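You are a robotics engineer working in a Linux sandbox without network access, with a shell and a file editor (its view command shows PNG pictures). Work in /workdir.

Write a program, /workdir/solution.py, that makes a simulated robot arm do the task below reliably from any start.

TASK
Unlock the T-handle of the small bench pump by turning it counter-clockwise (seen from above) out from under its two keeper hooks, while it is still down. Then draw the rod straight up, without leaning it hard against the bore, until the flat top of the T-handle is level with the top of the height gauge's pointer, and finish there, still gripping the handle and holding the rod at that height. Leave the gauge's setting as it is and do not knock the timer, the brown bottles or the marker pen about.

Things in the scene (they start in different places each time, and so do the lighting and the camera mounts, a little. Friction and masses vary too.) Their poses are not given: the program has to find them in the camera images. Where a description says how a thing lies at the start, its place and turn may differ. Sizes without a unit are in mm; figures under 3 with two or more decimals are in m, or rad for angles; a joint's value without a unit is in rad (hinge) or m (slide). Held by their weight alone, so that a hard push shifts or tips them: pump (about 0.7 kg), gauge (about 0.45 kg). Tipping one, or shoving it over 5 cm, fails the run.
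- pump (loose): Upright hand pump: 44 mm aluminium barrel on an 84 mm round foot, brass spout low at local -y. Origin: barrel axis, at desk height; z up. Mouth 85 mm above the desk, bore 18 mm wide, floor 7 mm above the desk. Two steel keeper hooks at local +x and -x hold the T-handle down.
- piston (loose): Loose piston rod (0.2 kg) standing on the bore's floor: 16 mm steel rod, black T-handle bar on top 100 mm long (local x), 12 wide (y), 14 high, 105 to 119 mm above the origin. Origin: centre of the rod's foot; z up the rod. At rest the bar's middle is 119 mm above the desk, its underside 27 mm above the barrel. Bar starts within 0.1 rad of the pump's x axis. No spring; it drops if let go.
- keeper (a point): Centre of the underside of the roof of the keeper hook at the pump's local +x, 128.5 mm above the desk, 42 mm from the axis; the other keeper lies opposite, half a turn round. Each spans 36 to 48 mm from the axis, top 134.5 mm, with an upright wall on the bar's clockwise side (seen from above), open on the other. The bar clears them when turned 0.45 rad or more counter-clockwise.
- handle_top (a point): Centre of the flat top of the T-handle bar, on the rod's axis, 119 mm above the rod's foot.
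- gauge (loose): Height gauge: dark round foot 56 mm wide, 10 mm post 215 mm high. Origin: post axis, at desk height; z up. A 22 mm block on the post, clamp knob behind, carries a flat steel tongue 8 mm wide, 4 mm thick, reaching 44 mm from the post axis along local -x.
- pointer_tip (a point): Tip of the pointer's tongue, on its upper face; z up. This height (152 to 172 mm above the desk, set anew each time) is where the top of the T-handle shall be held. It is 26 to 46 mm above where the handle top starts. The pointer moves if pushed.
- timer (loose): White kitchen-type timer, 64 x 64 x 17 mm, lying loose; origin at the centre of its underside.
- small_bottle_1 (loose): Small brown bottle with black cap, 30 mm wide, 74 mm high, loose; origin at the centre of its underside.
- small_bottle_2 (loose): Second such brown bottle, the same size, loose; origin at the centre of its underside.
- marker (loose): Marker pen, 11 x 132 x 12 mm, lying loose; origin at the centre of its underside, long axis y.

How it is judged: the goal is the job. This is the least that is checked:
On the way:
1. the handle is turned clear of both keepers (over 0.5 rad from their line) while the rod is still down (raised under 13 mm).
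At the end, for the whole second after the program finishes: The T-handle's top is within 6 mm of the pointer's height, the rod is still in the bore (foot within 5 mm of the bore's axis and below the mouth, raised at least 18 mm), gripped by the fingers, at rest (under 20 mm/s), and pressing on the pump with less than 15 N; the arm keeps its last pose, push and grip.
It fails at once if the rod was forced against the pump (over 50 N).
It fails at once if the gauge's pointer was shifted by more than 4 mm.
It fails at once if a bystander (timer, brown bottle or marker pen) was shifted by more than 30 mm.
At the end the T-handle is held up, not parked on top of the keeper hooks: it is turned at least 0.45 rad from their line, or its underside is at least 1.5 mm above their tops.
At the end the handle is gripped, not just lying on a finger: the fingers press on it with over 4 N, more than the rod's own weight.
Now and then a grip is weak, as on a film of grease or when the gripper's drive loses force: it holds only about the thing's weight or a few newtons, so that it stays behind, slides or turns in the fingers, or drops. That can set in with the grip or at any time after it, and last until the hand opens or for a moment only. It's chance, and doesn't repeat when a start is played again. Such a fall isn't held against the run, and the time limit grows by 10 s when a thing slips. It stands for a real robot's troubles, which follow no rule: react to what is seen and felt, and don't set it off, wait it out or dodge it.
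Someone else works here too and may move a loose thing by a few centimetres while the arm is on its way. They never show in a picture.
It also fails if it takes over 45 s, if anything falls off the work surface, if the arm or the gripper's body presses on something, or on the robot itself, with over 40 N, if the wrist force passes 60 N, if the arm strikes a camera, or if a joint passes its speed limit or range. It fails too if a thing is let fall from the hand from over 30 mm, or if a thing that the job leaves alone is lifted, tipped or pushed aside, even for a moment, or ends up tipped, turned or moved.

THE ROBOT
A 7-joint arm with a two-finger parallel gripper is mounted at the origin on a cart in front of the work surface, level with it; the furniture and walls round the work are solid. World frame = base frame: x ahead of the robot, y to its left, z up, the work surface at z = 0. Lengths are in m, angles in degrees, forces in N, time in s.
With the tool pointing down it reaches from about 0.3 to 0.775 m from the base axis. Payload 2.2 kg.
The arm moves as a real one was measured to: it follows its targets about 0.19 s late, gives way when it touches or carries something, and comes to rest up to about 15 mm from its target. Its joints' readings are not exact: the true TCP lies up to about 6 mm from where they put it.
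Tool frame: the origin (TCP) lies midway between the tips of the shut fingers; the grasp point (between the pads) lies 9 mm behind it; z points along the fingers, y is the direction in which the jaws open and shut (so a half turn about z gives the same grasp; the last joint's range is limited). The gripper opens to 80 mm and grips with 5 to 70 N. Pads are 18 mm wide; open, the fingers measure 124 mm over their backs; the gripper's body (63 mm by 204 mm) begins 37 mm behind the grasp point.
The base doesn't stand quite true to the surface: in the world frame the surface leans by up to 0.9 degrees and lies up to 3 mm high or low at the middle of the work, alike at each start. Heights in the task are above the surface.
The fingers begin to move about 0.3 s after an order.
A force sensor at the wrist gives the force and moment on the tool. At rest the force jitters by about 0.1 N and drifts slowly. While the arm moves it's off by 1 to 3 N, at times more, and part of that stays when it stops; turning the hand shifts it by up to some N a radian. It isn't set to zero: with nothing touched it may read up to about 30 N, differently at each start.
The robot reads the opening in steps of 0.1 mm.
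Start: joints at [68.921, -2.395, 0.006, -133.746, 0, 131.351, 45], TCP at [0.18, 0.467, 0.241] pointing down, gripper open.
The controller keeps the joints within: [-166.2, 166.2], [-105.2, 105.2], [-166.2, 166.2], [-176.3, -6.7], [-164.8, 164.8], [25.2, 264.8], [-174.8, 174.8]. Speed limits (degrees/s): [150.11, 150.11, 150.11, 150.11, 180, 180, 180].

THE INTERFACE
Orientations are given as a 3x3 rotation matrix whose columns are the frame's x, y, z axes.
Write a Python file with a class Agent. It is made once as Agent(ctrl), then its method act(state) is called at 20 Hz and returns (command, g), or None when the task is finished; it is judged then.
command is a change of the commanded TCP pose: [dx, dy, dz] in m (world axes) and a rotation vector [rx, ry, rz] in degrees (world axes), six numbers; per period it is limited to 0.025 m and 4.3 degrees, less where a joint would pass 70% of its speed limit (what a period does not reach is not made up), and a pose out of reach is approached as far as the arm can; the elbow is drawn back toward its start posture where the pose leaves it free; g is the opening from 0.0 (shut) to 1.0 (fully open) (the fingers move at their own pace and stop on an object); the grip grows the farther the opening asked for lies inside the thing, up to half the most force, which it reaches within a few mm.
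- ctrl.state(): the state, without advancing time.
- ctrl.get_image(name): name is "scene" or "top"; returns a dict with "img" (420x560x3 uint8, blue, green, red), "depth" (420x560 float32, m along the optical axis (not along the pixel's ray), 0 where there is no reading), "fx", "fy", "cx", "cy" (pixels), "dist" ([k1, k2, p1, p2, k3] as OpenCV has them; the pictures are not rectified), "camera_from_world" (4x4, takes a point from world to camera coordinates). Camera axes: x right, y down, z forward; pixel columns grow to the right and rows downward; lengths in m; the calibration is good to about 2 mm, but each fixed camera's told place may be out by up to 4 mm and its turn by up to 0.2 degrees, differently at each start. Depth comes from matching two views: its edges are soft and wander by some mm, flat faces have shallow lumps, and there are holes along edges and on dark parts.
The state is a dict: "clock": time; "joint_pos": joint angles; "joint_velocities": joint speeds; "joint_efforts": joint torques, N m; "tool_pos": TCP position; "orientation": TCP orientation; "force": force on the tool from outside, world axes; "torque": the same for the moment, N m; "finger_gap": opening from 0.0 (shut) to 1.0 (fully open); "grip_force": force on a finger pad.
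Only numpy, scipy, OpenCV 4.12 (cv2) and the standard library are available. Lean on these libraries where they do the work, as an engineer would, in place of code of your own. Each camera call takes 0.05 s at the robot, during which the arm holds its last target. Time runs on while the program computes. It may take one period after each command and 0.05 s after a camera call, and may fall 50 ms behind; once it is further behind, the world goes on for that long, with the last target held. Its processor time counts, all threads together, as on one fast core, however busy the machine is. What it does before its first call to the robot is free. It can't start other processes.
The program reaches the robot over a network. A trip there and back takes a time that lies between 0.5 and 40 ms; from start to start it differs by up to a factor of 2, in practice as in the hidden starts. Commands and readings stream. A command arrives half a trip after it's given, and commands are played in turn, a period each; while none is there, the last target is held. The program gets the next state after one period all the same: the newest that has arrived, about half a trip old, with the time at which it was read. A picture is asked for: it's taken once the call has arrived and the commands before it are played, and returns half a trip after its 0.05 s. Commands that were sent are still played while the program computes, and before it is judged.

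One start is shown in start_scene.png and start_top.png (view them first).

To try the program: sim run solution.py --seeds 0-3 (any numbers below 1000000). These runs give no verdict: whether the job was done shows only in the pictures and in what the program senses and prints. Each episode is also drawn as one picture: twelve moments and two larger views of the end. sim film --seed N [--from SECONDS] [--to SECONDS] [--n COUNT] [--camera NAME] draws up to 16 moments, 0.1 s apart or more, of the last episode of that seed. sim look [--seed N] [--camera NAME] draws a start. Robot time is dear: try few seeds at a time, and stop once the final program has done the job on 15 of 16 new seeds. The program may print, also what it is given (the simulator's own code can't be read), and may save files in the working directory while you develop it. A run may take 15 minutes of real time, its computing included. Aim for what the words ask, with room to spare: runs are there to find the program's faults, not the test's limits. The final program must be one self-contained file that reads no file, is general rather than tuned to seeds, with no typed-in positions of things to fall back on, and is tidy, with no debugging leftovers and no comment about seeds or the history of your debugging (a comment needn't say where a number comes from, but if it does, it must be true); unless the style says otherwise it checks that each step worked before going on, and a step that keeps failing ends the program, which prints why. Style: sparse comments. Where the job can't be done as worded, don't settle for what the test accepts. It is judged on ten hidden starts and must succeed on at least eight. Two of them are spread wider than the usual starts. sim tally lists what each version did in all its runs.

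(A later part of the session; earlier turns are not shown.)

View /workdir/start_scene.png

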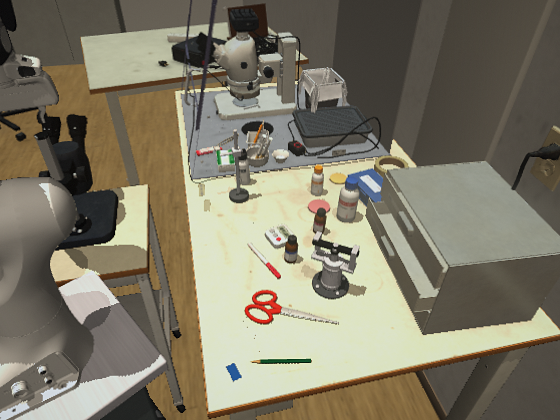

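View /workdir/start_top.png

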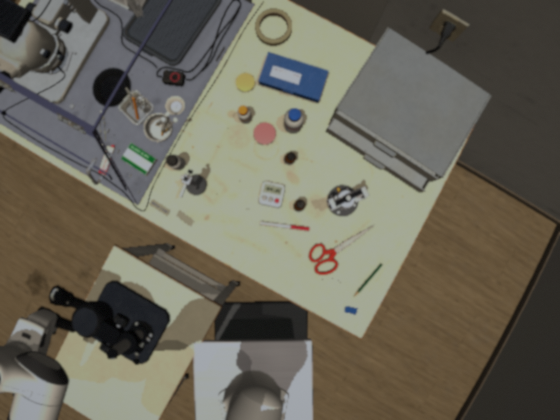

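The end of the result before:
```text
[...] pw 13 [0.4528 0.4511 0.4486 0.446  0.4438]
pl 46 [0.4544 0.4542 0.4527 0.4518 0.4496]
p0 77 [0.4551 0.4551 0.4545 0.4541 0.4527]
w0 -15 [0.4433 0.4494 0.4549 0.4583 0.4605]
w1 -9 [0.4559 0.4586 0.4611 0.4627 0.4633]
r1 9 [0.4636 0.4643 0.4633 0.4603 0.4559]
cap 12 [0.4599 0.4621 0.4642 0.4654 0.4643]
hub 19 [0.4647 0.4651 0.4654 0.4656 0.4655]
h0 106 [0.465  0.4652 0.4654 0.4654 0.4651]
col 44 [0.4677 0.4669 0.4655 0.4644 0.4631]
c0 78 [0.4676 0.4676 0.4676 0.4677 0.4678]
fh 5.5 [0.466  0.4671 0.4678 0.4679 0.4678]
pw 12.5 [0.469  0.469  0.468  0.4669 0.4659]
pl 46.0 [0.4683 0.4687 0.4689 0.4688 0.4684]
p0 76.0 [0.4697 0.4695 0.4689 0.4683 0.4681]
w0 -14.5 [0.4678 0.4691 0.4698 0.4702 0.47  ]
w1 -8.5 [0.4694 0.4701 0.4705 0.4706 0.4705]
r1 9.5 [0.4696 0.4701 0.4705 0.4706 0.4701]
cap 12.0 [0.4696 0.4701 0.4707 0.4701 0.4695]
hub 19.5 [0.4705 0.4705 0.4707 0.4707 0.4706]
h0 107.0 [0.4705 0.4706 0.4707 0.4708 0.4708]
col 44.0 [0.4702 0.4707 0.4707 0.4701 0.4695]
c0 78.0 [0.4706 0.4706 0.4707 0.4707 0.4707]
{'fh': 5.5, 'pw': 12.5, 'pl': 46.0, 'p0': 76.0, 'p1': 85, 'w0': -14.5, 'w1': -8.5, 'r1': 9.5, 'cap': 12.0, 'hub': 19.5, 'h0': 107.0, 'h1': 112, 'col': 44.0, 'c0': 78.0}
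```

```bash
cd /workdir; cat > exp_body.py <<'E'
import pickle
class Agent:
    def __init__(s, ctrl):
        s.ctrl=ctrl; s.log=[]; s.pics=[]; s.g=1.0; s.gen=s.run(); s.tag=''
    def act(s, st):
        s.st=st
        try: c=next(s.gen)
        except StopIteration:
            pickle.dump((s.log,s.pics,s.D,s.P),open('/workdir/data/e%d.pkl'%s.i,'wb')); return None
        s.log.append((s.tag,st,s.p.copy(),s.R.copy(),s.g))
        return c,s.g
    def step(s,p,R):
        c=np.r_[p-s.p,np.degrees(Rotation.from_matrix(R@s.R.T).as_rotvec())]; s.p,s.R=p.copy(),R.copy(); return c
    def move(s,p,R,T):
        p0,R0=s.p.copy(),s.R.copy(); w=Rotation.from_matrix(R@R0.T).as_rotvec(); n=round(T*20)
        for k in range(1,n+1):
            u=k/n;u=u*u*(3-2*u)
            yield s.step(p0+u*(p-p0),Rotation.from_rotvec(w*u).as_matrix()@R0)
    def wait(s,T):
        for _ in range(round(T*20)): yield np.zeros(6)
    def settle(s,p,R,T,k=.12):
        for _ in range(round(T*20)):
            w=Rotation.from_matrix(R@s.st['orientation'].T).as_rotvec()
            yield s.step(s.p+k*(p-s.st['tool_pos']),Rotation.from_rotvec(w*k).as_matrix()@s.R)
    def pic(s): s.pics.append((s.tag,s.st,s.ctrl.get_image('scene'),s.ctrl.get_image('top')))
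    def run(s):
        s.p,s.R=s.st['tool_pos'].copy(),s.st['orientation'].copy()
        im=s.ctrl.get_image('scene')
        C=pickle.load(open('/workdir/data/coarse.pkl','rb'));F=pickle.load(open('/workdir/data/fine.pkl','rb'))
        for i in range(8):
            if np.allclose(pickle.load(open(f'/workdir/data/s{i}.pkl','rb'))['im'][0][1]['camera_from_world'],im['camera_from_world']): break
        s.i=i;D=s.D=C[i][0];P=s.P=F[i][1]
        xy=(F[i][0][:2]+P[:2])/2
        W=lambda z:D[:3,:3]@np.r_[xy,z]+D[:3,3]
        RR=lambda a:D[:3,:3]@turn(a)@np.diag([1,-1,-1.])
        R=RR(P[3]);s.g=0
        s.tag='up';yield from s.move(s.p+[0,0,.11],s.R,.8)
        s.tag='via';yield from s.move(np.array([.42,.08,.35]),R,1.8)
        s.tag='over';yield from s.move(W(.27),R,1.2);yield from s.wait(.4);s.pic()
        s.tag='down';yield from s.move(W(.155),R,1.2);yield from s.wait(1)
        s.tag='settle';yield from s.settle(W(.155),R,2);s.pic()
        s.tag='touch';f0=s.st['force'].copy()
        for k in range(100):
            yield s.step(s.p-[0,0,.0005],s.R)
            if s.st['force'][2]-f0[2]>4:break
        s.tag='hold';yield from s.wait(.6);s.pic();z=s.st['tool_pos'][2]-W(0)[2]
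        s.tag='back';yield from s.move(s.p+[0,0,.008],s.R,.4);s.g=.5;yield from s.wait(.6)
        s.tag='in';yield from s.move(s.p+W(z-.011)-s.st['tool_pos'],s.R,.6);yield from s.wait(.3);yield from s.settle(W(z-.011),R,1.5);s.pic()
        s.tag='close'
        for k in range(30):
            s.g-=.0125;yield np.zeros(6)
        s.g=0;yield from s.wait(.7);s.pic()
        s.tag='turn';yield from s.move(s.p,RR(P[3]+.7)@R.T@s.R,1.5);yield from s.wait(.7);s.pic()
        s.tag='lift';yield from s.move(s.p+[0,0,.035],s.R,1.5);yield from s.wait(1);s.pic()
E
cat vis.py exp_body.py > exp.py; sim run exp.py --seeds 3,5 || sim run exp.py --seeds 3-3
cat > lg.py <<'E'
import pickle,sys,numpy as np
from scipy.spatial.transform import Rotation as Ro
L=pickle.load(open(sys.argv[1],'rb'))[0];f0=L[0][1]['force'];t0=L[0][1]['torque']
F=lambda a,n=1:' '.join('%6.*f'%(n,x) for x in a)
a,b,st=float(sys.argv[2]),float(sys.argv[3]),int(sys.argv[4])
for tag,s,p,R,g in L[::st]:
    if a<=s['clock']<=b: print('%5.2f %-6s'%(s['clock'],tag),F(s['tool_pos']*1e3),'|',F((p-s['tool_pos'])*1e3),'|',F(np.degrees(Ro.from_matrix(R@s['orientation'].T).as_rotvec())),'|',F(s['force']-f0),'|',F(s['torque']-t0,2),'| %.1f %.1f %.1f'%(g*80,s['finger_gap']*80,s['grip_force']))
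E
python3 lg.py data/e3.pkl 3 40 2
```

```text
seed 3: ran (25.68 s)
  peaks (forces smoothed over 0.04 s; joint_speed as a share of its limit): {'wrist_N': 28.21, 'joint_speed': 0.34}
seed 5: ran (25.35 s)
  peaks (forces smoothed over 0.04 s; joint_speed as a share of its limit): {'wrist_N': 31.74, 'joint_speed': 0.26}
seed 3 drawn, picture: /workdir/pics/film_34_3.png
seed 5 drawn, picture: /workdir/pics/film_34_5.png
2 run
 3.06 over    424.7   55.6  344.6 |   28.8  -71.8  -19.3 |   -0.1    0.0    0.4 |   -1.5    0.7    0.1 |   0.11   0.07   0.01 | 0.0 0.4 0.0
 3.16 over    433.0   32.1  338.8 |   33.3  -85.3  -23.0 |   -0.0    0.2    0.3 |   -1.5    2.0   -0.6 |   0.08   0.07  -0.00 | 0.0 0.4 0.0
 3.26 over    443.4   -0.1  331.2 |   36.1  -91.0  -25.1 |   -0.0    0.4    0.3 |    0.5    0.9    0.0 |   0.03   0.05   0.01 | 0.0 0.4 0.0
 3.36 over    454.3  -37.2  322.7 |   38.0  -90.8  -26.1 |   -0.1    0.5    0.4 |   -0.6   -1.5   -1.1 |  -0.04   0.04   0.01 | 0.0 0.4 0.0
 3.46 over    464.9  -75.0  314.1 |   39.1  -86.7  -26.1 |   -0.5    0.7    0.5 |   -1.3    0.1   -0.6 |  -0.08   0.04  -0.01 | 0.0 0.4 0.0
 3.56 over    475.4 -111.6  305.8 |   38.5  -78.5  -25.1 |   -0.8    0.8    0.5 |   -1.3    0.2    0.5 |  -0.12   0.05   0.02 | 0.0 0.4 0.0
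 3.66 over    485.7 -145.6  298.3 |   35.5  -65.6  -23.0 |   -1.0    0.9    0.6 |    0.2   -1.1    0.1 |  -0.15   0.05  -0.00 | 0.0 0.4 0.0
 3.76 over    495.7 -175.2  291.5 |   29.5  -47.5  -19.2 |   -0.9    0.8    0.7 |   -0.2   -0.8    0.2 |  -0.17   0.06  -0.00 | 0.0 0.4 0.0
 3.86 over    504.7 -199.4  285.1 |   21.0  -24.8  -13.2 |   -0.6    0.6    0.7 |   -0.5   -0.2   -0.9 |  -0.19   0.03   0.00 | 0.0 0.4 0.0
 3.96 over    512.0 -216.3  279.2 |   13.7   -7.9   -7.3 |   -0.1    0.2    0.6 |    0.2   -1.9    0.2 |  -0.20   0.00   0.00 | 0.0 0.4 0.0
 4.06 over    517.2 -223.8  274.4 |    8.5   -0.5   -2.5 |    0.4   -0.2    0.5 |    0.2   -1.7    0.1 |  -0.15   0.01   0.01 | 0.0 0.4 0.0
 4.16 over    520.6 -224.6  271.5 |    5.1    0.4    0.4 |    0.6   -0.5    0.4 |    0.4   -0.3   -0.6 |  -0.06   0.01  -0.01 | 0.0 0.4 0.0
 4.26 down    522.6 -223.3  270.7 |    3.1   -0.9    0.7 |    0.6   -0.5    0.2 |    0.1    0.1   -0.3 |  -0.02   0.02   0.01 | 0.0 0.4 0.0
 4.48 down    524.0 -223.3  271.0 |    1.8   -0.9   -4.0 |    0.4   -0.3    0.1 |   -0.5    0.1    0.1 |  -0.05   0.04   0.00 | 0.0 0.4 0.0
 4.58 down    524.0 -223.6  270.7 |    1.9   -0.6  -11.6 |    0.4   -0.3    0.2 |   -0.5   -0.1    0.1 |  -0.06   0.04  -0.00 | 0.0 0.4 0.0
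 4.68 down    524.0 -223.3  269.7 |    2.0   -0.9  -21.5 |    0.2   -0.4    0.2 |   -0.3    0.2    0.3 |  -0.02   0.05   0.01 | 0.0 0.4 0.0
 4.78 down    524.8 -223.5  266.7 |    1.4   -0.7  -31.1 |    0.3   -0.4    0.1 |   -0.3   -0.4    0.5 |  -0.03   0.03  -0.00 | 0.0 0.4 0.0
 4.88 down    525.6 -224.1  259.4 |    0.7   -0.1  -37.8 |    0.5   -0.4    0.2 |   -0.3    0.7    0.3 |  -0.04   0.02   0.01 | 0.0 0.4 0.0
 4.98 down    526.1 -224.2  247.7 |    0.4   -0.1  -40.5 |    0.6   -0.4    0.2 |   -0.5    0.2   -0.2 |  -0.03   0.03  -0.00 | 0.0 0.4 0.0
 5.08 down    526.3 -224.0  233.5 |    0.3   -0.2  -40.2 |    0.6   -0.4    0.2 |    0.2   -0.8    0.2 |  -0.04   0.03   0.01 | 0.0 0.4 0.0
 5.18 down    526.4 -223.9  218.3 |    0.3   -0.3  -37.7 |    0.7   -0.5    0.2 |   -0.6   -0.5   -0.1 |  -0.03   0.01   0.02 | 0.0 0.4 0.0
 5.28 down    526.5 -223.9  203.4 |    0.4   -0.4  -33.6 |    0.7   -0.6    0.2 |   -0.1   -0.3   -1.4 |  -0.02   0.01  -0.00 | 0.0 0.4 0.0
 5.38 down    526.5 -224.0  189.6 |    0.4   -0.3  -27.7 |    0.7   -0.7    0.2 |    0.7    0.0    0.1 |  -0.02   0.02   0.00 | 0.0 0.4 0.0
 5.48 down    526.6 -224.1  177.5 |    0.4   -0.1  -20.0 |    0.7   -0.7    0.2 |   -0.5    0.1   -0.4 |  -0.03   0.02   0.00 | 0.0 0.4 0.0
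 5.58 down    526.7 -224.3  167.9 |    0.3    0.1  -11.0 |    0.7   -0.8    0.2 |   -0.0    0.0   -0.7 |  -0.03   0.01  -0.00 | 0.0 0.4 0.0
 5.68 down    526.8 -224.5  161.4 |    0.1    0.3   -4.5 |    0.7   -0.9    0.2 |   -0.4    0.1   -0.3 |  -0.03  -0.00  -0.00 | 0.0 0.4 0.0
 5.78 down    526.9 -224.5  158.4 |    0.0    0.2   -1.5 |    0.6   -0.9    0.2 |   -0.1   -0.3   -0.5 |  -0.03   0.02   0.00 | 0.0 0.4 0.0
 5.88 down    527.1 -224.3  157.7 |   -0.2    0.1   -0.8 |    0.4   -0.8    0.2 |   -0.3    0.5   -0.4 |  -0.05   0.01   0.00 | 0.0 0.4 0.0
 5.98 down    527.3 -224.2  157.2 |   -0.3   -0.0   -0.3 |    0.2   -0.8    0.3 |   -0.3    0.2    0.1 |  -0.04   0.02   0.01 | 0.0 0.4 0.0
 6.08 down    527.5 -224.0  156.7 |   -0.5   -0.2    0.2 |    0.1   -0.7    0.3 |   -0.4    0.0   -0.5 |  -0.04   0.02   0.01 | 0.0 0.4 0.0
 6.18 down    527.7 -223.8  156.3 |   -0.7   -0.5    0.6 |   -0.1   -0.6    0.3 |   -0.0   -0.0    0.1 |  -0.04   0.03  -0.02 | 0.0 0.4 0.0
 6.28 down    527.8 -223.5  155.9 |   -0.9   -0.7    1.1 |   -0.2   -0.5    0.3 |   -0.1    0.2   -0.0 |  -0.06   0.03  -0.00 | 0.0 0.4 0.0
 6.38 down    528.0 -223.2  155.5 |   -1.1   -1.0    1.5 |   -0.4   -0.5    0.4 |   -0.1    0.1   -0.1 |  -0.04   0.01   0.00 | 0.0 0.4 0.0
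 6.48 down    528.2 -223.0  155.1 |   -1.2   -1.2    1.8 |   -0.5   -0.4    0.4 |   -0.4    0.1    0.2 |  -0.06   0.03   0.01 | 0.0 0.4 0.0
 6.58 settle  528.2 -223.0  154.8 |   -1.4   -1.4    2.4 |   -0.7   -0.4    0.3 |   -0.3    0.2    0.1 |  -0.05   0.03  -0.00 | 0.0 0.4 0.0
 6.68 settle  528.2 -223.0  154.5 |   -1.7   -1.6    3.3 |   -0.8   -0.5    0.3 |   -0.4    0.4    0.0 |  -0.06   0.04   0.00 | 0.0 0.4 0.0
 6.78 settle  528.3 -223.4  154.3 |   -2.1   -1.5    4.1 |   -0.9   -0.6    0.2 |   -0.0    0.1    0.0 |  -0.06   0.04   0.01 | 0.0 0.4 0.0
 6.88 settle  528.5 -224.0  154.2 |   -2.7   -1.0    4.8 |   -1.0   -0.6   -0.0 |   -0.4    0.0   -0.3 |  -0.06   0.03   0.00 | 0.0 0.4 0.0
 6.98 settle  528.7 -224.6  154.3 |   -3.3   -0.3    5.3 |   -0.9   -0.6   -0.3 |   -0.3    0.4   -0.2 |  -0.06   0.04   0.02 | 0.0 0.4 0.0
 7.08 settle  528.9 -225.1  154.8 |   -3.9    0.4    5.4 |   -0.9   -0.5   -0.5 |   -0.1   -0.0   -0.2 |  -0.06   0.04   0.01 | 0.0 0.4 0.0
 7.18 settle  529.0 -225.5  155.5 |   -4.5    1.0    5.1 |   -0.9   -0.5   -0.7 |   -0.2    0.1   -0.3 |  -0.05   0.03  -0.00 | 0.0 0.4 0.0
 7.28 settle  529.2 -225.6  156.4 |   -5.2    1.5    4.4 |   -0.8   -0.5   -0.8 |   -0.1   -0.3   -0.1 |  -0.05   0.03   0.00 | 0.0 0.4 0.0
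 7.38 settle  529.5 -225.6  157.1 |   -6.1    1.8    3.6 |   -0.8   -0.4   -0.8 |   -0.4    0.0   -0.3 |  -0.06   0.05  -0.01 | 0.0 0.4 0.0
 7.48 settle  529.6 -225.6  157.7 |   -6.8    2.1    3.0 |   -0.7   -0.4   -0.7 |   -0.4   -0.1   -0.2 |  -0.05   0.03   0.00 | 0.0 0.4 0.0
 7.58 settle  529.4 -225.3  157.8 |   -7.3    2.1    2.6 |   -0.7   -0.4   -0.7 |   -0.2   -0.2   -0.3 |  -0.05   0.04  -0.00 | 0.0 0.4 0.0
 7.68 settle  529.0 -225.1  157.7 |   -7.4    2.1    2.6 |   -0.7   -0.4   -0.6 |   -0.6    0.1    0.1 |  -0.05   0.03   0.01 | 0.0 0.4 0.0
 7.78 settle  528.4 -224.8  157.4 |   -7.2    1.9    2.7 |   -0.7   -0.4   -0.6 |   -0.3   -0.2   -0.2 |  -0.05   0.05   0.01 | 0.0 0.4 0.0
 7.88 settle  527.8 -224.6  157.2 |   -6.8    1.8    2.9 |   -0.7   -0.5   -0.6 |   -0.3   -0.1    0.2 |  -0.06   0.04   0.00 | 0.0 0.4 0.0
 7.98 settle  527.3 -224.4  157.0 |   -6.4    1.6    3.1 |   -0.7   -0.5   -0.5 |   -0.5    0.0   -0.2 |  -0.05   0.05   0.01 | 0.0 0.4 0.0
 8.08 settle  527.0 -224.2  156.9 |   -6.1    1.5    3.1 |   -0.7   -0.5   -0.5 |   -0.1   -0.1   -0.3 |  -0.05   0.02   0.02 | 0.0 0.4 0.0
 8.18 settle  526.8 -224.1  156.9 |   -5.8    1.4    3.1 |   -0.7   -0.5   -0.5 |   -0.2   -0.4   -0.1 |  -0.04   0.05   0.01 | 0.0 0.4 0.0
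 8.28 settle  526.6 -224.1  157.0 |   -5.7    1.3    3.1 |   -0.8   -0.4   -0.5 |   -0.2    0.2   -0.1 |  -0.04   0.04  -0.00 | 0.0 0.4 0.0
 8.38 settle  526.6 -224.1  157.0 |   -5.6    1.2    3.0 |   -0.8   -0.4   -0.5 |   -0.4   -0.2   -0.1 |  -0.05   0.05  -0.01 | 0.0 0.4 0.0
 8.48 settle  526.6 -224.1  157.1 |   -5.5    1.2    2.9 |   -0.8   -0.4   -0.5 |   -0.2   -0.0   -0.2 |  -0.03   0.04   0.00 | 0.0 0.4 0.0
 8.58 touch   526.7 -224.1  157.0 |   -5.5    1.2    2.4 |   -0.8   -0.4   -0.5 |   -0.3   -0.0   -0.2 |  -0.05   0.03   0.01 | 0.0 0.4 0.0
 8.81 touch   526.7 -224.1  157.0 |   -5.5    1.2    1.5 |   -0.8   -0.4   -0.5 |   -0.1   -0.3   -0.4 |  -0.04   0.04   0.02 | 0.0 0.4 0.0
 8.91 touch   526.7 -224.1  156.9 |   -5.5    1.2    0.6 |   -0.8   -0.4   -0.5 |   -0.3   -0.0   -0.3 |  -0.04   0.04   0.01 | 0.0 0.4 0.0
 9.01 touch   526.6 -224.0  156.6 |   -5.4    1.1   -0.1 |   -0.8   -0.4   -0.5 |   -0.1   -0.0   -0.4 |  -0.05   0.04  -0.01 | 0.0 0.4 0.0
 9.11 touch   526.4 -223.8  156.1 |   -5.2    0.9   -0.6 |   -0.8   -0.4   -0.5 |   -0.2    0.4   -0.3 |  -0.04   0.05  -0.01 | 0.0 0.4 0.0
 9.21 touch   526.0 -223.7  155.5 |   -4.8    0.8   -1.0 |   -0.8   -0.4   -0.5 |   -0.4   -0.0    0.1 |  -0.06   0.05   0.00 | 0.0 0.4 0.0
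 9.31 touch   525.7 -223.5  155.0 |   -4.5    0.7   -1.5 |   -0.8   -0.3   -0.5 |   -0.6   -0.1   -0.0 |  -0.04   0.04   0.00 | 0.0 0.4 0.0
 9.41 touch   525.4 -223.4  154.4 |   -4.2    0.5   -1.9 |   -0.8   -0.3   -0.5 |   -0.4    0.2   -0.2 |  -0.05   0.04  -0.00 | 0.0 0.4 0.0
 9.51 touch   525.1 -223.3  153.9 |   -3.9    0.4   -2.4 |   -0.8   -0.3   -0.5 |   -0.1    0.0   -0.1 |  -0.05   0.04   0.00 | 0.0 0.4 0.0
 9.61 touch   524.8 -223.1  153.4 |   -3.6    0.3   -2.9 |   -0.8   -0.3   -0.5 |   -0.5   -0.1   -0.1 |  -0.05   0.04   0.01 | 0.0 0.4 0.0
 9.71 touch   524.5 -223.0  152.9 |   -3.3    0.1   -3.4 |   -0.8   -0.3   -0.5 |   -0.4   -0.1   -0.0 |  -0.04   0.04   0.01 | 0.0 0.4 0.0
 9.81 touch   524.2 -222.9  152.4 |   -3.1   -0.0   -3.9 |   -0.8   -0.3   -0.5 |   -0.3   -0.1   -0.1 |  -0.05   0.04   0.00 | 0.0 0.4 0.0
 9.91 touch   523.9 -222.7  151.9 |   -2.8   -0.2   -4.4 |   -0.8   -0.2   -0.5 |   -0.2   -0.0    0.2 |  -0.05   0.03   0.02 | 0.0 0.4 0.0
10.01 touch   523.6 -222.6  151.4 |   -2.5   -0.3   -4.9 |   -0.8   -0.2   -0.5 |   -0.3   -0.1   -0.2 |  -0.05   0.04   0.02 | 0.0 0.4 0.0
10.11 touch   523.3 -222.4  150.9 |   -2.2   -0.4   -5.4 |   -0.8   -0.2   -0.5 |   -0.3    0.3   -0.4 |  -0.06   0.04   0.00 | 0.0 0.4 0.0
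10.21 touch   523.1 -222.3  150.3 |   -1.9   -0.5   -5.8 |   -0.8   -0.2   -0.5 |   -0.2    0.0   -0.0 |  -0.04   0.05   0.01 | 0.0 0.4 0.0
10.31 touch   523.0 -222.3  149.5 |   -1.8   -0.6   -6.0 |   -0.8   -0.2   -0.5 |   -0.6   -0.4   -0.0 |  -0.04   0.05  -0.00 | 0.0 0.4 0.0
10.41 touch   522.9 -222.3  148.5 |   -1.7   -0.6   -6.1 |   -0.8   -0.2   -0.5 |   -0.3   -0.1   -0.4 |  -0.04   0.04   0.01 | 0.0 0.4 0.0
10.51 touch   522.9 -222.3  147.5 |   -1.7   -0.6   -6.0 |   -0.8   -0.2   -0.5 |   -0.5    0.1    0.0 |  -0.05   0.03   0.01 | 0.0 0.4 0.0
10.61 touch   522.9 -222.3  146.4 |   -1.7   -0.6   -6.0 |   -0.7   -0.2   -0.5 |   -0.2   -0.1   -0.2 |  -0.04   0.04   0.01 | 0.0 0.4 0.0
10.71 touch   522.9 -222.3  145.4 |   -1.7   -0.6   -5.9 |   -0.7   -0.2   -0.5 |   -0.1    0.0   -0.1 |  -0.07   0.05  -0.00 | 0.0 0.4 0.0
10.81 touch   522.9 -222.3  144.4 |   -1.7   -0.6   -5.9 |   -0.7   -0.2   -0.5 |   -0.4    0.2   -0.2 |  -0.05   0.04   0.01 | 0.0 0.4 0.0
10.91 touch   522.9 -222.3  143.4 |   -1.7   -0.6   -5.9 |   -0.7   -0.2   -0.5 |   -0.2   -0.1    0.1 |  -0.05   0.05   0.00 | 0.0 0.4 0.0
11.01 touch   522.9 -222.3  142.4 |   -1.7   -0.6   -5.9 |   -0.7   -0.2   -0.5 |    0.0    0.3   -0.1 |  -0.04   0.05   0.01 | 0.0 0.4 0.0
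11.11 touch   522.9 -222.3  141.4 |   -1.7   -0.5   -5.9 |   -0.7   -0.2   -0.5 |   -0.4   -0.0   -0.1 |  -0.04   0.03   0.00 | 0.0 0.4 0.0
11.21 touch   522.9 -222.3  140.4 |   -1.7   -0.5   -5.9 |   -0.7   -0.2   -0.5 |    0.0    0.2   -0.0 |  -0.06   0.04   0.01 | 0.0 0.4 0.0
11.31 touch   522.9 -222.4  139.4 |   -1.7   -0.5   -5.9 |   -0.7   -0.2   -0.5 |   -0.2    0.1   -0.4 |  -0.04   0.05   0.00 | 0.0 0.4 0.0
11.41 touch   522.9 -222.4  138.4 |   -1.7   -0.5   -5.9 |   -0.7   -0.2   -0.5 |   -0.2    0.3   -0.2 |  -0.05   0.04  -0.00 | 0.0 0.4 0.0
11.51 touch   522.9 -222.4  137.4 |   -1.7   -0.5   -5.9 |   -0.7   -0.2   -0.5 |   -0.4    0.2   -0.4 |  -0.05   0.04  -0.00 | 0.0 0.4 0.0
11.61 touch   522.9 -222.4  136.4 |   -1.7   -0.5   -5.9 |   -0.7   -0.2   -0.5 |   -0.3    0.2   -0.2 |  -0.04   0.05   0.01 | 0.0 0.4 0.0
11.71 touch   522.9 -222.4  135.4 |   -1.7   -0.5   -5.9 |   -0.7   -0.2   -0.5 |   -0.5    0.5    0.0 |  -0.04   0.04   0.01 | 0.0 0.4 0.0
11.81 touch   522.9 -222.4  134.4 |   -1.7   -0.5   -5.9 |   -0.7   -0.2   -0.5 |   -0.7    0.2   -0.6 |  -0.04   0.04   0.00 | 0.0 0.4 0.0
11.91 touch   522.9 -222.4  133.4 |   -1.7   -0.5   -5.9 |   -0.7   -0.2   -0.5 |    0.0   -0.1   -0.3 |  -0.04   0.05   0.02 | 0.0 0.4 0.0
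12.01 touch   522.9 -222.4  132.4 |   -1.7   -0.5   -5.9 |   -0.7   -0.2   -0.5 |   -0.1   -0.1   -0.4 |  -0.04   0.05   0.02 | 0.0 0.4 0.0
12.11 touch   522.9 -222.4  131.4 |   -1.7   -0.4   -5.9 |   -0.7   -0.2   -0.5 |   -0.2    0.1    0.1 |  -0.05   0.04   0.01 | 0.0 0.4 0.0
12.21 touch   522.9 -222.4  130.4 |   -1.7   -0.4   -5.9 |   -0.7   -0.2   -0.5 |   -0.5    0.2    0.2 |  -0.04   0.04   0.02 | 0.0 0.4 0.0
12.31 touch   522.9 -222.4  129.4 |   -1.7   -0.4   -5.9 |   -0.7   -0.2   -0.5 |   -0.3    0.1    0.0 |  -0.04   0.06   0.02 | 0.0 0.4 0.0
12.41 touch   523.3 -222.6  129.1 |   -2.1   -0.3   -6.6 |   -0.7   -0.1   -0.5 |   -0.3   -0.1    1.7 |  -0.00   0.07   0.01 | 0.0 0.4 1.0
12.51 touch   523.4 -222.6  129.1 |   -2.3   -0.3   -7.6 |   -0.6   -0.1   -0.5 |   -0.7    0.3    1.2 |  -0.02   0.05  -0.00 | 0.0 0.4 0.7
12.61 touch   523.6 -222.6  129.0 |   -2.5   -0.3   -8.6 |   -0.6   -0.0   -0.5 |   -0.5    0.4    2.0 |   0.02   0.08   0.00 | 0.0 0.4 1.1
12.71 touch   523.7 -222.6  129.0 |   -2.5   -0.2   -9.5 |   -0.6   -0.0   -0.5 |   -0.9    0.4    2.5 |   0.04   0.15   0.02 | 0.0 0.4 1.4
12.81 touch   523.7 -222.7  129.0 |   -2.5   -0.2  -10.5 |   -0.6   -0.0   -0.5 |   -1.2    0.6    3.7 |   0.08   0.21   0.01 | 0.0 0.4 1.9
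12.91 hold    523.7 -222.7  129.0 |   -2.6   -0.2  -10.5 |   -0.6    0.0   -0.5 |   -1.5    0.9    4.4 |   0.11   0.31   0.02 | 0.0 0.4 2.3
13.01 hold    523.8 -222.7  128.9 |   -2.6   -0.2  -10.5 |   -0.6    0.0   -0.5 |   -1.8    0.8    5.0 |   0.15   0.34   0.01 | 0.0 0.4 2.6
13.11 hold    523.8 -222.7  128.9 |   -2.6   -0.2  -10.5 |   -0.6    0.0   -0.5 |   -1.9    0.6    5.0 |   0.14   0.36   0.01 | 0.0 0.4 2.6
13.21 hold    523.8 -222.7  128.9 |   -2.6   -0.2  -10.5 |   -0.6    0.0   -0.5 |   -2.0    1.0    5.4 |   0.16   0.36   0.02 | 0.0 0.4 2.7
13.31 hold    523.8 -222.7  128.9 |   -2.6   -0.2  -10.5 |   -0.6    0.0   -0.5 |   -2.1    1.1    5.3 |   0.17   0.36   0.01 | 0.0 0.4 2.7
13.41 hold    523.8 -222.7  128.9 |   -2.6   -0.2  -10.5 |   -0.6    0.0   -0.5 |   -2.0    0.7    5.2 |   0.17   0.38   0.01 | 0.0 0.4 2.8
13.63 back    523.8 -222.7  128.9 |   -2.6   -0.2   -9.2 |   -0.6    0.0   -0.5 |   -2.0    1.2    5.4 |   0.18   0.38   0.02 | 0.0 0.4 2.8
13.73 back    523.8 -222.7  128.9 |   -2.6   -0.2   -6.4 |   -0.6    0.0   -0.5 |   -2.2    0.9    5.8 |   0.16   0.39   0.01 | 0.0 0.4 2.9
13.83 back    523.8 -222.7  128.9 |   -2.6   -0.2   -3.7 |   -0.6    0.0   -0.5 |   -2.0    1.0    5.6 |   0.17   0.38   0.02 | 0.0 0.4 2.9
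13.93 back    523.8 -222.7  129.0 |   -2.6   -0.2   -2.5 |   -0.6    0.0   -0.5 |   -2.0    0.8    4.7 |   0.14   0.37   0.01 | 0.0 0.4 2.5
14.03 back    523.8 -222.7  129.0 |   -2.6   -0.2   -2.5 |   -0.6    0.0   -0.5 |   -2.0    0.6    3.9 |   0.12   0.35   0.02 | 40.0 0.4 2.0
14.13 back    523.8 -222.7  129.0 |   -2.6   -0.2   -2.5 |   -0.6    0.0   -0.5 |   -1.8    0.8    3.6 |   0.14   0.35   0.02 | 40.0 0.4 2.0
14.23 back    523.8 -222.7  129.0 |   -2.6   -0.2   -2.5 |   -0.6    0.0   -0.5 |   -1.7    0.9    3.6 |   0.14   0.33   0.02 | 40.0 0.4 2.0
14.33 back    523.8 -222.7  129.0 |   -2.6   -0.2   -2.6 |   -0.6    0.0   -0.5 |   -3.8    1.4    5.0 |   0.21   0.76   0.03 | 40.0 2.0 2.4
14.43 back    523.5 -223.3  129.1 |   -2.3    0.4   -2.6 |   -0.5    0.0   -0.5 |   -2.5    0.7    3.2 |   0.05   0.57   0.01 | 40.0 10.4 1.6
14.53 back    523.2 -224.0  129.1 |   -2.0    1.1   -2.6 |   -0.5   -0.0   -0.5 |   -2.6    0.3    2.3 |   0.01   0.49   0.02 | 40.0 20.2 1.3
14.63 in      523.0 -224.5  129.1 |   -1.5    1.6   -3.4 |   -0.5   -0.0   -0.4 |   -2.7    0.0    2.1 |  -0.04   0.49  -0.00 | 40.0 30.1 1.1
14.73 in      523.0 -224.6  129.1 |   -0.7    1.8   -5.5 |   -0.5   -0.0   -0.4 |   -2.0    0.1    1.7 |  -0.07   0.33   0.01 | 40.0 38.2 0.8
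14.83 in      522.9 -224.6  129.0 |    0.4    1.8   -8.1 |   -0.5   -0.0   -0.4 |   -3.0   -0.0    2.2 |  -0.08   0.47  -0.00 | 40.0 39.8 1.2
14.93 in      522.9 -224.6  129.0 |    1.4    1.7  -10.8 |   -0.5   -0.0   -0.4 |   -2.8   -0.2    2.8 |  -0.08   0.49  -0.00 | 40.0 39.9 1.5
15.03 in      522.9 -224.5  128.9 |    2.2    1.7  -12.8 |   -0.5   -0.0   -0.4 |   -3.1   -0.2    3.8 |  -0.08   0.50  -0.01 | 40.0 39.9 2.1
15.13 in      522.9 -224.5  128.9 |    2.5    1.6  -13.5 |   -0.5   -0.0   -0.4 |   -3.4   -0.1    5.2 |  -0.10   0.54   0.01 | 40.0 39.9 2.8
15.23 in      523.0 -224.5  128.9 |    2.5    1.6  -13.5 |   -0.5   -0.0   -0.4 |   -4.0   -0.3    5.8 |  -0.06   0.63   0.01 | 40.0 39.9 3.2
15.33 in      523.0 -224.5  128.9 |    2.5    1.6  -13.5 |   -0.5   -0.0   -0.4 |   -3.8   -0.1    6.1 |  -0.06   0.65  -0.00 | 40.0 39.9 3.2
15.43 in      523.0 -224.5  128.9 |    2.5    1.6  -13.5 |   -0.5   -0.0   -0.4 |   -3.9   -0.1    6.2 |  -0.05   0.64   0.01 | 40.0 39.9 3.2
15.53 in      523.0 -224.5  128.9 |    3.5    1.7  -16.1 |   -0.4    0.1   -0.3 |   -3.9   -0.2    6.1 |  -0.05   0.65   0.02 | 40.0 39.9 3.2
15.63 in      523.1 -224.5  128.8 |    4.5    1.7  -18.7 |   -0.3    0.2   -0.3 |   -3.5   -0.1    7.2 |  -0.05   0.59   0.00 | 40.0 39.9 3.6
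15.73 in      523.5 -224.4  128.7 |    5.0    1.7  -21.2 |   -0.2    0.4   -0.3 |   -3.5   -0.4    8.5 |  -0.08   0.59   0.00 | 40.0 39.9 4.4
15.83 in      523.9 -224.3  128.6 |    5.4    1.6  -23.7 |   -0.1    0.6   -0.3 |   -3.8   -0.4    9.9 |  -0.07   0.60  -0.01 | 40.0 39.9 5.1
15.93 in      524.3 -224.3  128.6 |    5.8    1.6  -26.2 |   -0.0    0.8   -0.3 |   -4.5   -0.2   11.5 |  -0.03   0.65  -0.00 | 40.0 39.9 5.7
16.03 in      525.2 -224.3  128.5 |    5.5    1.7  -28.7 |    0.1    1.0   -0.3 |   -5.0   -0.2   12.4 |   0.01   0.67   0.01 | 40.0 39.9 6.4
16.13 in      526.4 -224.4  128.5 |    4.6    1.7  -31.1 |    0.2    1.2   -0.3 |   -4.9    0.1   14.0 |   0.05   0.69   0.01 | 40.0 39.9 7.1
16.23 in      527.8 -224.5  128.4 |    3.1    1.9  -33.6 |    0.3    1.5   -0.4 |   -4.6    0.1   16.0 |   0.11   0.69   0.03 | 40.0 39.9 7.9
16.33 in      529.1 -224.6  128.3 |    1.5    2.2  -36.0 |    0.4    1.8   -0.4 |   -5.2    0.3   17.0 |   0.16   0.72   0.02 | 40.0 39.9 8.6
16.43 in      530.1 -224.8  128.3 |   -0.1    2.4  -38.5 |    0.5    2.0   -0.5 |   -6.2    0.9   18.7 |   0.20   0.73   0.02 | 40.0 39.9 9.3
16.53 in      530.8 -224.9  128.2 |   -1.6    2.7  -40.9 |    0.6    2.3   -0.5 |   -6.0    0.9   19.8 |   0.25   0.73   0.04 | 40.0 39.9 10.0
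16.63 in      531.2 -225.0  128.1 |   -2.9    3.0  -43.3 |    0.7    2.5   -0.5 |   -6.4    1.2   21.4 |   0.29   0.76   0.03 | 40.0 39.9 10.8
16.73 in      531.4 -225.1  128.1 |   -4.0    3.3  -45.7 |    0.8    2.8   -0.6 |   -6.6    1.3   22.4 |   0.35   0.77   0.05 | 40.0 39.9 11.5
16.83 in      531.4 -225.1  128.0 |   -4.9    3.5  -48.0 |    0.9    3.0   -0.6 |   -6.8    1.5   24.0 |   0.39   0.77   0.05 | 40.0 39.9 12.1
16.93 in      531.3 -225.1  128.0 |   -5.9    3.7  -50.4 |    1.0    3.2   -0.6 |   -6.9    1.8   25.3 |   0.42   0.77   0.08 | 40.0 39.9 12.8
17.16 close   531.3 -225.1  127.9 |   -5.8    3.7  -50.3 |    0.9    3.2   -0.6 |   -7.1    1.8   27.2 |   0.48   0.76   0.08 | 38.0 39.9 13.7
17.26 close   531.3 -225.1  127.9 |   -5.8    3.7  -50.3 |    0.9    3.2   -0.6 |   -7.3    1.8   27.2 |   0.47   0.77   0.07 | 36.0 39.9 13.7
17.36 close   531.3 -225.1  127.9 |   -5.8    3.7  -50.3 |    0.9    3.2   -0.6 |   -7.3    1.9   27.1 |   0.48   0.76   0.08 | 34.0 39.9 13.7
17.46 close   531.5 -225.1  127.9 |   -6.0    3.7  -50.3 |    0.9    3.2   -0.6 |   -5.6    1.4   25.9 |   0.39   0.46   0.05 | 32.0 39.4 13.1
17.56 close   532.4 -225.0  127.9 |   -6.9    3.6  -50.3 |    0.9    3.3   -0.6 |   -5.9    1.7   26.4 |   0.40   0.49   0.06 | 30.0 37.6 13.3
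17.66 close   533.3 -224.9  127.9 |   -7.9    3.5  -50.3 |    1.0    3.3   -0.6 |   -5.0    1.2   26.4 |   0.40   0.40   0.05 | 28.0 35.6 13.3
17.76 close   534.3 -224.9  127.9 |   -8.8    3.5  -50.3 |    1.0    3.4   -0.6 |   -3.8    1.7   26.2 |   0.41   0.27   0.05 | 26.0 33.6 13.2
17.86 close   535.2 -224.8  127.9 |   -9.7    3.4  -50.3 |    1.0    3.4   -0.6 |   -3.8    1.7   26.0 |   0.38   0.16   0.05 | 24.0 31.7 13.1
17.96 close   536.1 -224.7  127.9 |  -10.7    3.3  -50.3 |    1.0    3.5   -0.6 |   -3.0    1.4   26.0 |   0.36   0.04   0.03 | 22.0 29.6 13.0
18.06 close   537.1 -224.7  127.9 |  -11.6    3.3  -50.4 |    1.0    3.5   -0.6 |   -2.6    1.4   25.5 |   0.35  -0.06   0.03 | 20.0 27.7 12.9
18.16 close   537.9 -224.7  128.0 |  -12.4    3.3  -50.4 |    1.0    3.6   -0.6 |   -1.7    0.8   25.7 |   0.34  -0.17   0.02 | 18.0 25.7 12.8
18.26 close   538.7 -224.8  128.0 |  -13.2    3.4  -50.4 |    1.0    3.6   -0.6 |   -1.2    1.4   25.4 |   0.32  -0.23   0.02 | 16.0 23.6 12.8
18.36 close   539.3 -224.9  128.0 |  -13.9    3.5  -50.4 |    1.0    3.7   -0.6 |   -1.0    1.7   25.6 |   0.35  -0.25   0.02 | 14.0 21.7 12.8
18.46 close   539.9 -224.7  128.0 |  -14.4    3.3  -50.4 |    1.0    3.7   -0.6 |   -0.6    1.6   25.2 |   0.38  -0.34   0.03 | 12.0 19.6 12.7
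18.56 close   540.5 -224.4  128.0 |  -15.1    3.0  -50.4 |    1.0    3.7   -0.6 |    0.3    1.4   24.8 |   0.33  -0.47   0.03 | 10.0 17.7 12.6
18.66 close   541.5 -224.3  128.0 |  -16.0    2.8  -50.4 |    1.0    3.8   -0.6 |    0.6    1.6   24.8 |   0.32  -0.56   0.03 | 0.0 15.7 12.5
18.76 close   542.4 -224.1  128.1 |  -16.9    2.7  -50.5 |    1.0    3.8   -0.6 |    1.0    1.6   24.6 |   0.34  -0.65   0.02 | 0.0 13.7 12.5
18.86 close   543.3 -223.9  128.1 |  -17.8    2.5  -50.5 |    1.0    3.9   -0.7 |    1.7    1.8   24.6 |   0.35  -0.74   0.03 | 0.0 11.7 12.4
18.96 close   544.3 -223.7  128.1 |  -18.8    2.3  -50.5 |    1.0    3.9   -0.7 |    4.7    1.9   23.2 |   0.39  -1.38   0.03 | 0.0 8.7 11.5
19.06 close   547.0 -223.3  128.2 |  -21.5    1.9  -50.6 |    1.0    4.1   -0.7 |    4.3    1.2   24.6 |   0.31  -1.17   0.03 | 0.0 1.7 12.2
19.16 close   547.7 -223.3  128.2 |  -22.2    1.9  -50.6 |    1.0    4.2   -0.7 |    2.9    1.9   24.6 |   0.43  -0.95   0.04 | 0.0 0.4 12.5
19.26 close   547.7 -223.3  128.2 |  -22.2    1.9  -50.6 |    1.0    4.2   -0.7 |    2.8    2.0   24.9 |   0.43  -0.97   0.04 | 0.0 0.4 12.5
19.48 turn    547.7 -223.3  128.2 |  -22.2    1.9  -50.6 |    1.0    4.2   -0.2 |    2.8    1.9   25.0 |   0.43  -0.96   0.04 | 0.0 0.4 12.5
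19.58 turn    547.7 -223.3  128.2 |  -22.2    1.9  -50.6 |    1.0    4.2    1.2 |    2.8    1.9   24.8 |   0.41  -0.94   0.04 | 0.0 0.4 12.5
19.68 turn    547.7 -223.3  128.2 |  -22.2    1.9  -50.6 |    0.9    4.2    3.4 |    2.6    1.5   25.2 |   0.34  -0.90   0.03 | 0.0 0.4 12.5
19.78 turn    547.7 -223.2  128.2 |  -22.2    1.8  -50.6 |    0.8    4.2    5.8 |    2.6    0.4   25.4 |   0.23  -0.83  -0.01 | 0.0 0.4 12.7
19.88 turn    547.7 -223.3  128.2 |  -22.2    1.8  -50.6 |    0.8    4.1    7.7 |    1.2    1.6   26.1 |   0.30  -0.62  -0.01 | 0.0 0.4 13.1
19.98 turn    547.6 -223.5  128.2 |  -22.1    2.1  -50.6 |    0.8    4.1    9.1 |    0.8    1.6   26.8 |   0.31  -0.62  -0.01 | 0.0 0.4 13.2
20.08 turn    547.5 -223.8  128.2 |  -22.0    2.4  -50.6 |    0.8    4.1   10.0 |    1.1    1.6   26.1 |   0.30  -0.60   0.00 | 0.0 0.4 13.2
20.18 turn    547.4 -224.2  128.2 |  -21.9    2.8  -50.6 |    0.8    4.0   10.6 |    1.4    0.6   25.0 |   0.27  -0.62  -0.01 | 0.0 0.4 12.9
20.28 turn    547.2 -224.5  128.2 |  -21.8    3.1  -50.7 |    0.9    4.0   10.8 |    1.6    0.9   24.4 |   0.20  -0.70   0.00 | 0.0 0.4 12.5
20.38 turn    547.1 -224.9  128.2 |  -21.6    3.5  -50.7 |    0.9    3.9   10.7 |    2.5   -0.2   23.8 |   0.09  -0.89  -0.00 | 0.0 0.4 12.3
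20.48 turn    547.0 -225.4  128.3 |  -21.5    3.9  -50.7 |    0.9    3.9   10.2 |    2.7   -0.1   24.8 |   0.03  -0.97   0.01 | 0.0 0.4 12.3
20.58 turn    547.0 -225.8  128.3 |  -21.5    4.4  -50.7 |    1.0    3.8    9.3 |    3.0    0.2   24.7 |   0.03  -0.94  -0.01 | 0.0 0.4 12.3
20.68 turn    547.1 -226.3  128.3 |  -21.6    4.9  -50.7 |    1.1    3.8    8.1 |    2.1   -0.5   24.4 |   0.02  -0.93  -0.00 | 0.0 0.4 12.3
20.78 turn    547.1 -226.6  128.3 |  -21.6    5.2  -50.7 |    1.2    3.7    6.5 |    2.2   -0.6   24.4 |  -0.01  -0.90   0.01 | 0.0 0.4 12.3
20.88 turn    547.2 -226.9  128.4 |  -21.7    5.5  -50.8 |    1.2    3.7    4.5 |    2.7    0.3   24.8 |  -0.02  -0.90   0.00 | 0.0 0.4 12.3
20.98 turn    547.2 -227.2  128.4 |  -21.7    5.8  -50.8 |    1.3    3.6    2.8 |    2.5   -0.1   24.6 |  -0.03  -0.87  -0.00 | 0.0 0.4 12.3
21.08 turn    547.3 -227.2  128.4 |  -21.8    5.8  -50.8 |    1.3    3.6    1.8 |    2.1   -0.5   24.6 |  -0.09  -0.87   0.00 | 0.0 0.4 12.3
21.18 turn    547.3 -227.2  128.4 |  -21.8    5.8  -50.8 |    1.3    3.6    1.3 |    2.4   -0.5   24.3 |  -0.12  -0.86  -0.01 | 0.0 0.4 12.3
21.28 turn    547.3 -227.2  128.4 |  -21.9    5.8  -50.8 |    1.3    3.6    1.1 |    2.2   -0.8   24.5 |  -0.13  -0.86  -0.02 | 0.0 0.4 12.3
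21.38 turn    547.3 -227.2  128.4 |  -21.9    5.8  -50.8 |    1.3    3.6    1.0 |    2.4   -0.7   24.6 |  -0.14  -0.86  -0.02 | 0.0 0.4 12.3
21.48 turn    547.4 -227.2  128.4 |  -21.9    5.8  -50.8 |    1.3    3.6    0.9 |    2.5   -0.8   24.3 |  -0.14  -0.83  -0.01 | 0.0 0.4 12.3
21.58 turn    547.4 -227.3  128.4 |  -21.9    5.9  -50.8 |    1.3    3.6    0.9 |    2.5   -0.6   24.8 |  -0.12  -0.83  -0.01 | 0.0 0.4 12.3
21.81 lift    547.3 -227.4  128.4 |  -21.8    6.0  -50.3 |    1.3    3.6    0.8 |    2.3   -0.2   25.0 |  -0.03  -0.86  -0.02 | 0.0 0.4 12.4
21.91 lift    547.3 -227.4  128.4 |  -21.8    6.0  -49.1 |    1.3    3.6    0.8 |    2.5   -0.1   24.7 |  -0.02  -0.84  -0.01 | 0.0 0.4 12.4
22.01 lift    547.3 -227.5  128.4 |  -21.8    6.1  -47.1 |    1.3    3.6    0.8 |    2.4   -0.0   25.2 |   0.02  -0.86  -0.02 | 0.0 0.4 12.5
22.11 lift    547.3 -227.5  128.4 |  -21.8    6.1  -44.6 |    1.4    3.6    0.7 |    2.6   -0.2   25.4 |   0.03  -0.84  -0.02 | 0.0 0.4 12.6
22.21 lift    547.3 -227.5  128.4 |  -21.8    6.1  -41.7 |    1.4    3.6    0.7 |    2.1    0.0   25.2 |   0.07  -0.78  -0.01 | 0.0 0.4 12.6
22.31 lift    547.3 -227.5  128.4 |  -21.8    6.1  -38.5 |    1.4    3.6    0.6 |    1.9    0.4   23.9 |   0.05  -0.78  -0.01 | 0.0 0.4 12.0
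22.41 lift    547.3 -227.5  128.5 |  -21.9    6.1  -35.2 |    1.5    3.6    0.5 |    2.2    0.1   22.4 |   0.03  -0.82  -0.00 | 0.0 0.4 11.1
22.51 lift    547.3 -227.6  128.6 |  -21.9    6.2  -31.7 |    1.5    3.6    0.5 |    2.4    0.1   20.6 |   0.02  -0.86   0.01 | 0.0 0.4 10.2
22.61 lift    547.4 -227.6  128.7 |  -21.9    6.2  -28.4 |    1.6    3.6    0.4 |    2.8   -0.3   18.7 |  -0.01  -0.90   0.01 | 0.0 0.4 9.4
22.71 lift    547.4 -227.6  128.7 |  -21.9    6.2  -25.2 |    1.6    3.5    0.4 |    2.9   -0.0   17.1 |  -0.02  -0.93   0.01 | 0.0 0.4 8.4
22.81 lift    547.4 -227.7  128.8 |  -21.9    6.3  -22.4 |    1.6    3.5    0.3 |    3.3   -0.1   15.1 |  -0.00  -0.93   0.01 | 0.0 0.4 7.6
22.91 lift    547.4 -227.7  128.9 |  -21.9    6.3  -19.9 |    1.7    3.5    0.3 |    3.5    0.0   13.6 |  -0.02  -0.94   0.02 | 0.0 0.4 6.9
23.01 lift    547.4 -227.7  128.9 |  -21.9    6.3  -18.1 |    1.7    3.5    0.2 |    3.5   -0.3   12.5 |  -0.03  -0.93   0.02 | 0.0 0.4 6.2
23.11 lift    547.4 -227.7  129.0 |  -21.9    6.3  -16.9 |    1.7    3.5    0.2 |    3.5   -0.2   11.2 |  -0.04  -0.98   0.02 | 0.0 0.4 5.6
23.21 lift    547.1 -227.7  129.0 |  -21.6    6.3  -16.4 |    1.6    3.4    0.2 |    3.3   -0.2   10.7 |  -0.03  -0.88   0.02 | 0.0 0.4 5.2
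23.31 lift    546.5 -227.7  129.0 |  -21.0    6.3  -16.5 |    1.6    3.3    0.2 |    3.3   -0.1   10.2 |  -0.02  -0.84   0.01 | 0.0 0.4 5.1
23.41 lift    546.2 -227.7  129.0 |  -20.7    6.2  -16.5 |    1.6    3.2    0.2 |    3.1   -0.3   10.1 |  -0.02  -0.85   0.00 | 0.0 0.4 5.1
23.51 lift    546.1 -227.6  129.0 |  -20.6    6.2  -16.5 |    1.6    3.2    0.2 |    3.1   -0.3   10.0 |  -0.03  -0.84   0.02 | 0.0 0.4 5.1
23.61 lift    546.1 -227.6  129.0 |  -20.6    6.2  -16.5 |    1.6    3.2    0.2 |    3.2   -0.4   10.2 |  -0.04  -0.86   0.00 | 0.0 0.4 5.1
23.71 lift    546.1 -227.6  129.0 |  -20.6    6.2  -16.5 |    1.6    3.2    0.2 |    3.1   -0.3   10.0 |  -0.04  -0.86   0.01 | 0.0 0.4 5.1
23.81 lift    546.1 -227.6  129.0 |  -20.6    6.2  -16.5 |    1.6    3.2    0.2 |    3.1   -0.2   10.2 |  -0.05  -0.87   0.02 | 0.0 0.4 5.1
23.91 lift    546.1 -227.6  129.0 |  -20.6    6.2  -16.5 |    1.6    3.2    0.2 |    3.3   -0.1   10.1 |  -0.04  -0.86   0.00 | 0.0 0.4 5.1
24.01 lift    546.1 -227.6  129.0 |  -20.6    6.2  -16.5 |    1.6    3.2    0.2 |    3.3   -0.1   10.3 |  -0.04  -0.86   0.02 | 0.0 0.4 5.1
24.11 lift    546.1 -227.6  129.0 |  -20.6    6.2  -16.5 |    1.6    3.2    0.2 |    3.2   -0.3   10.1 |  -0.04  -0.87   0.02 | 0.0 0.4 5.1
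24.21 lift    546.1 -227.6  129.0 |  -20.6    6.2  -16.5 |    1.6    3.2    0.2 |    3.3   -0.2   10.2 |  -0.04  -0.86   0.02 | 0.0 0.4 5.1
```

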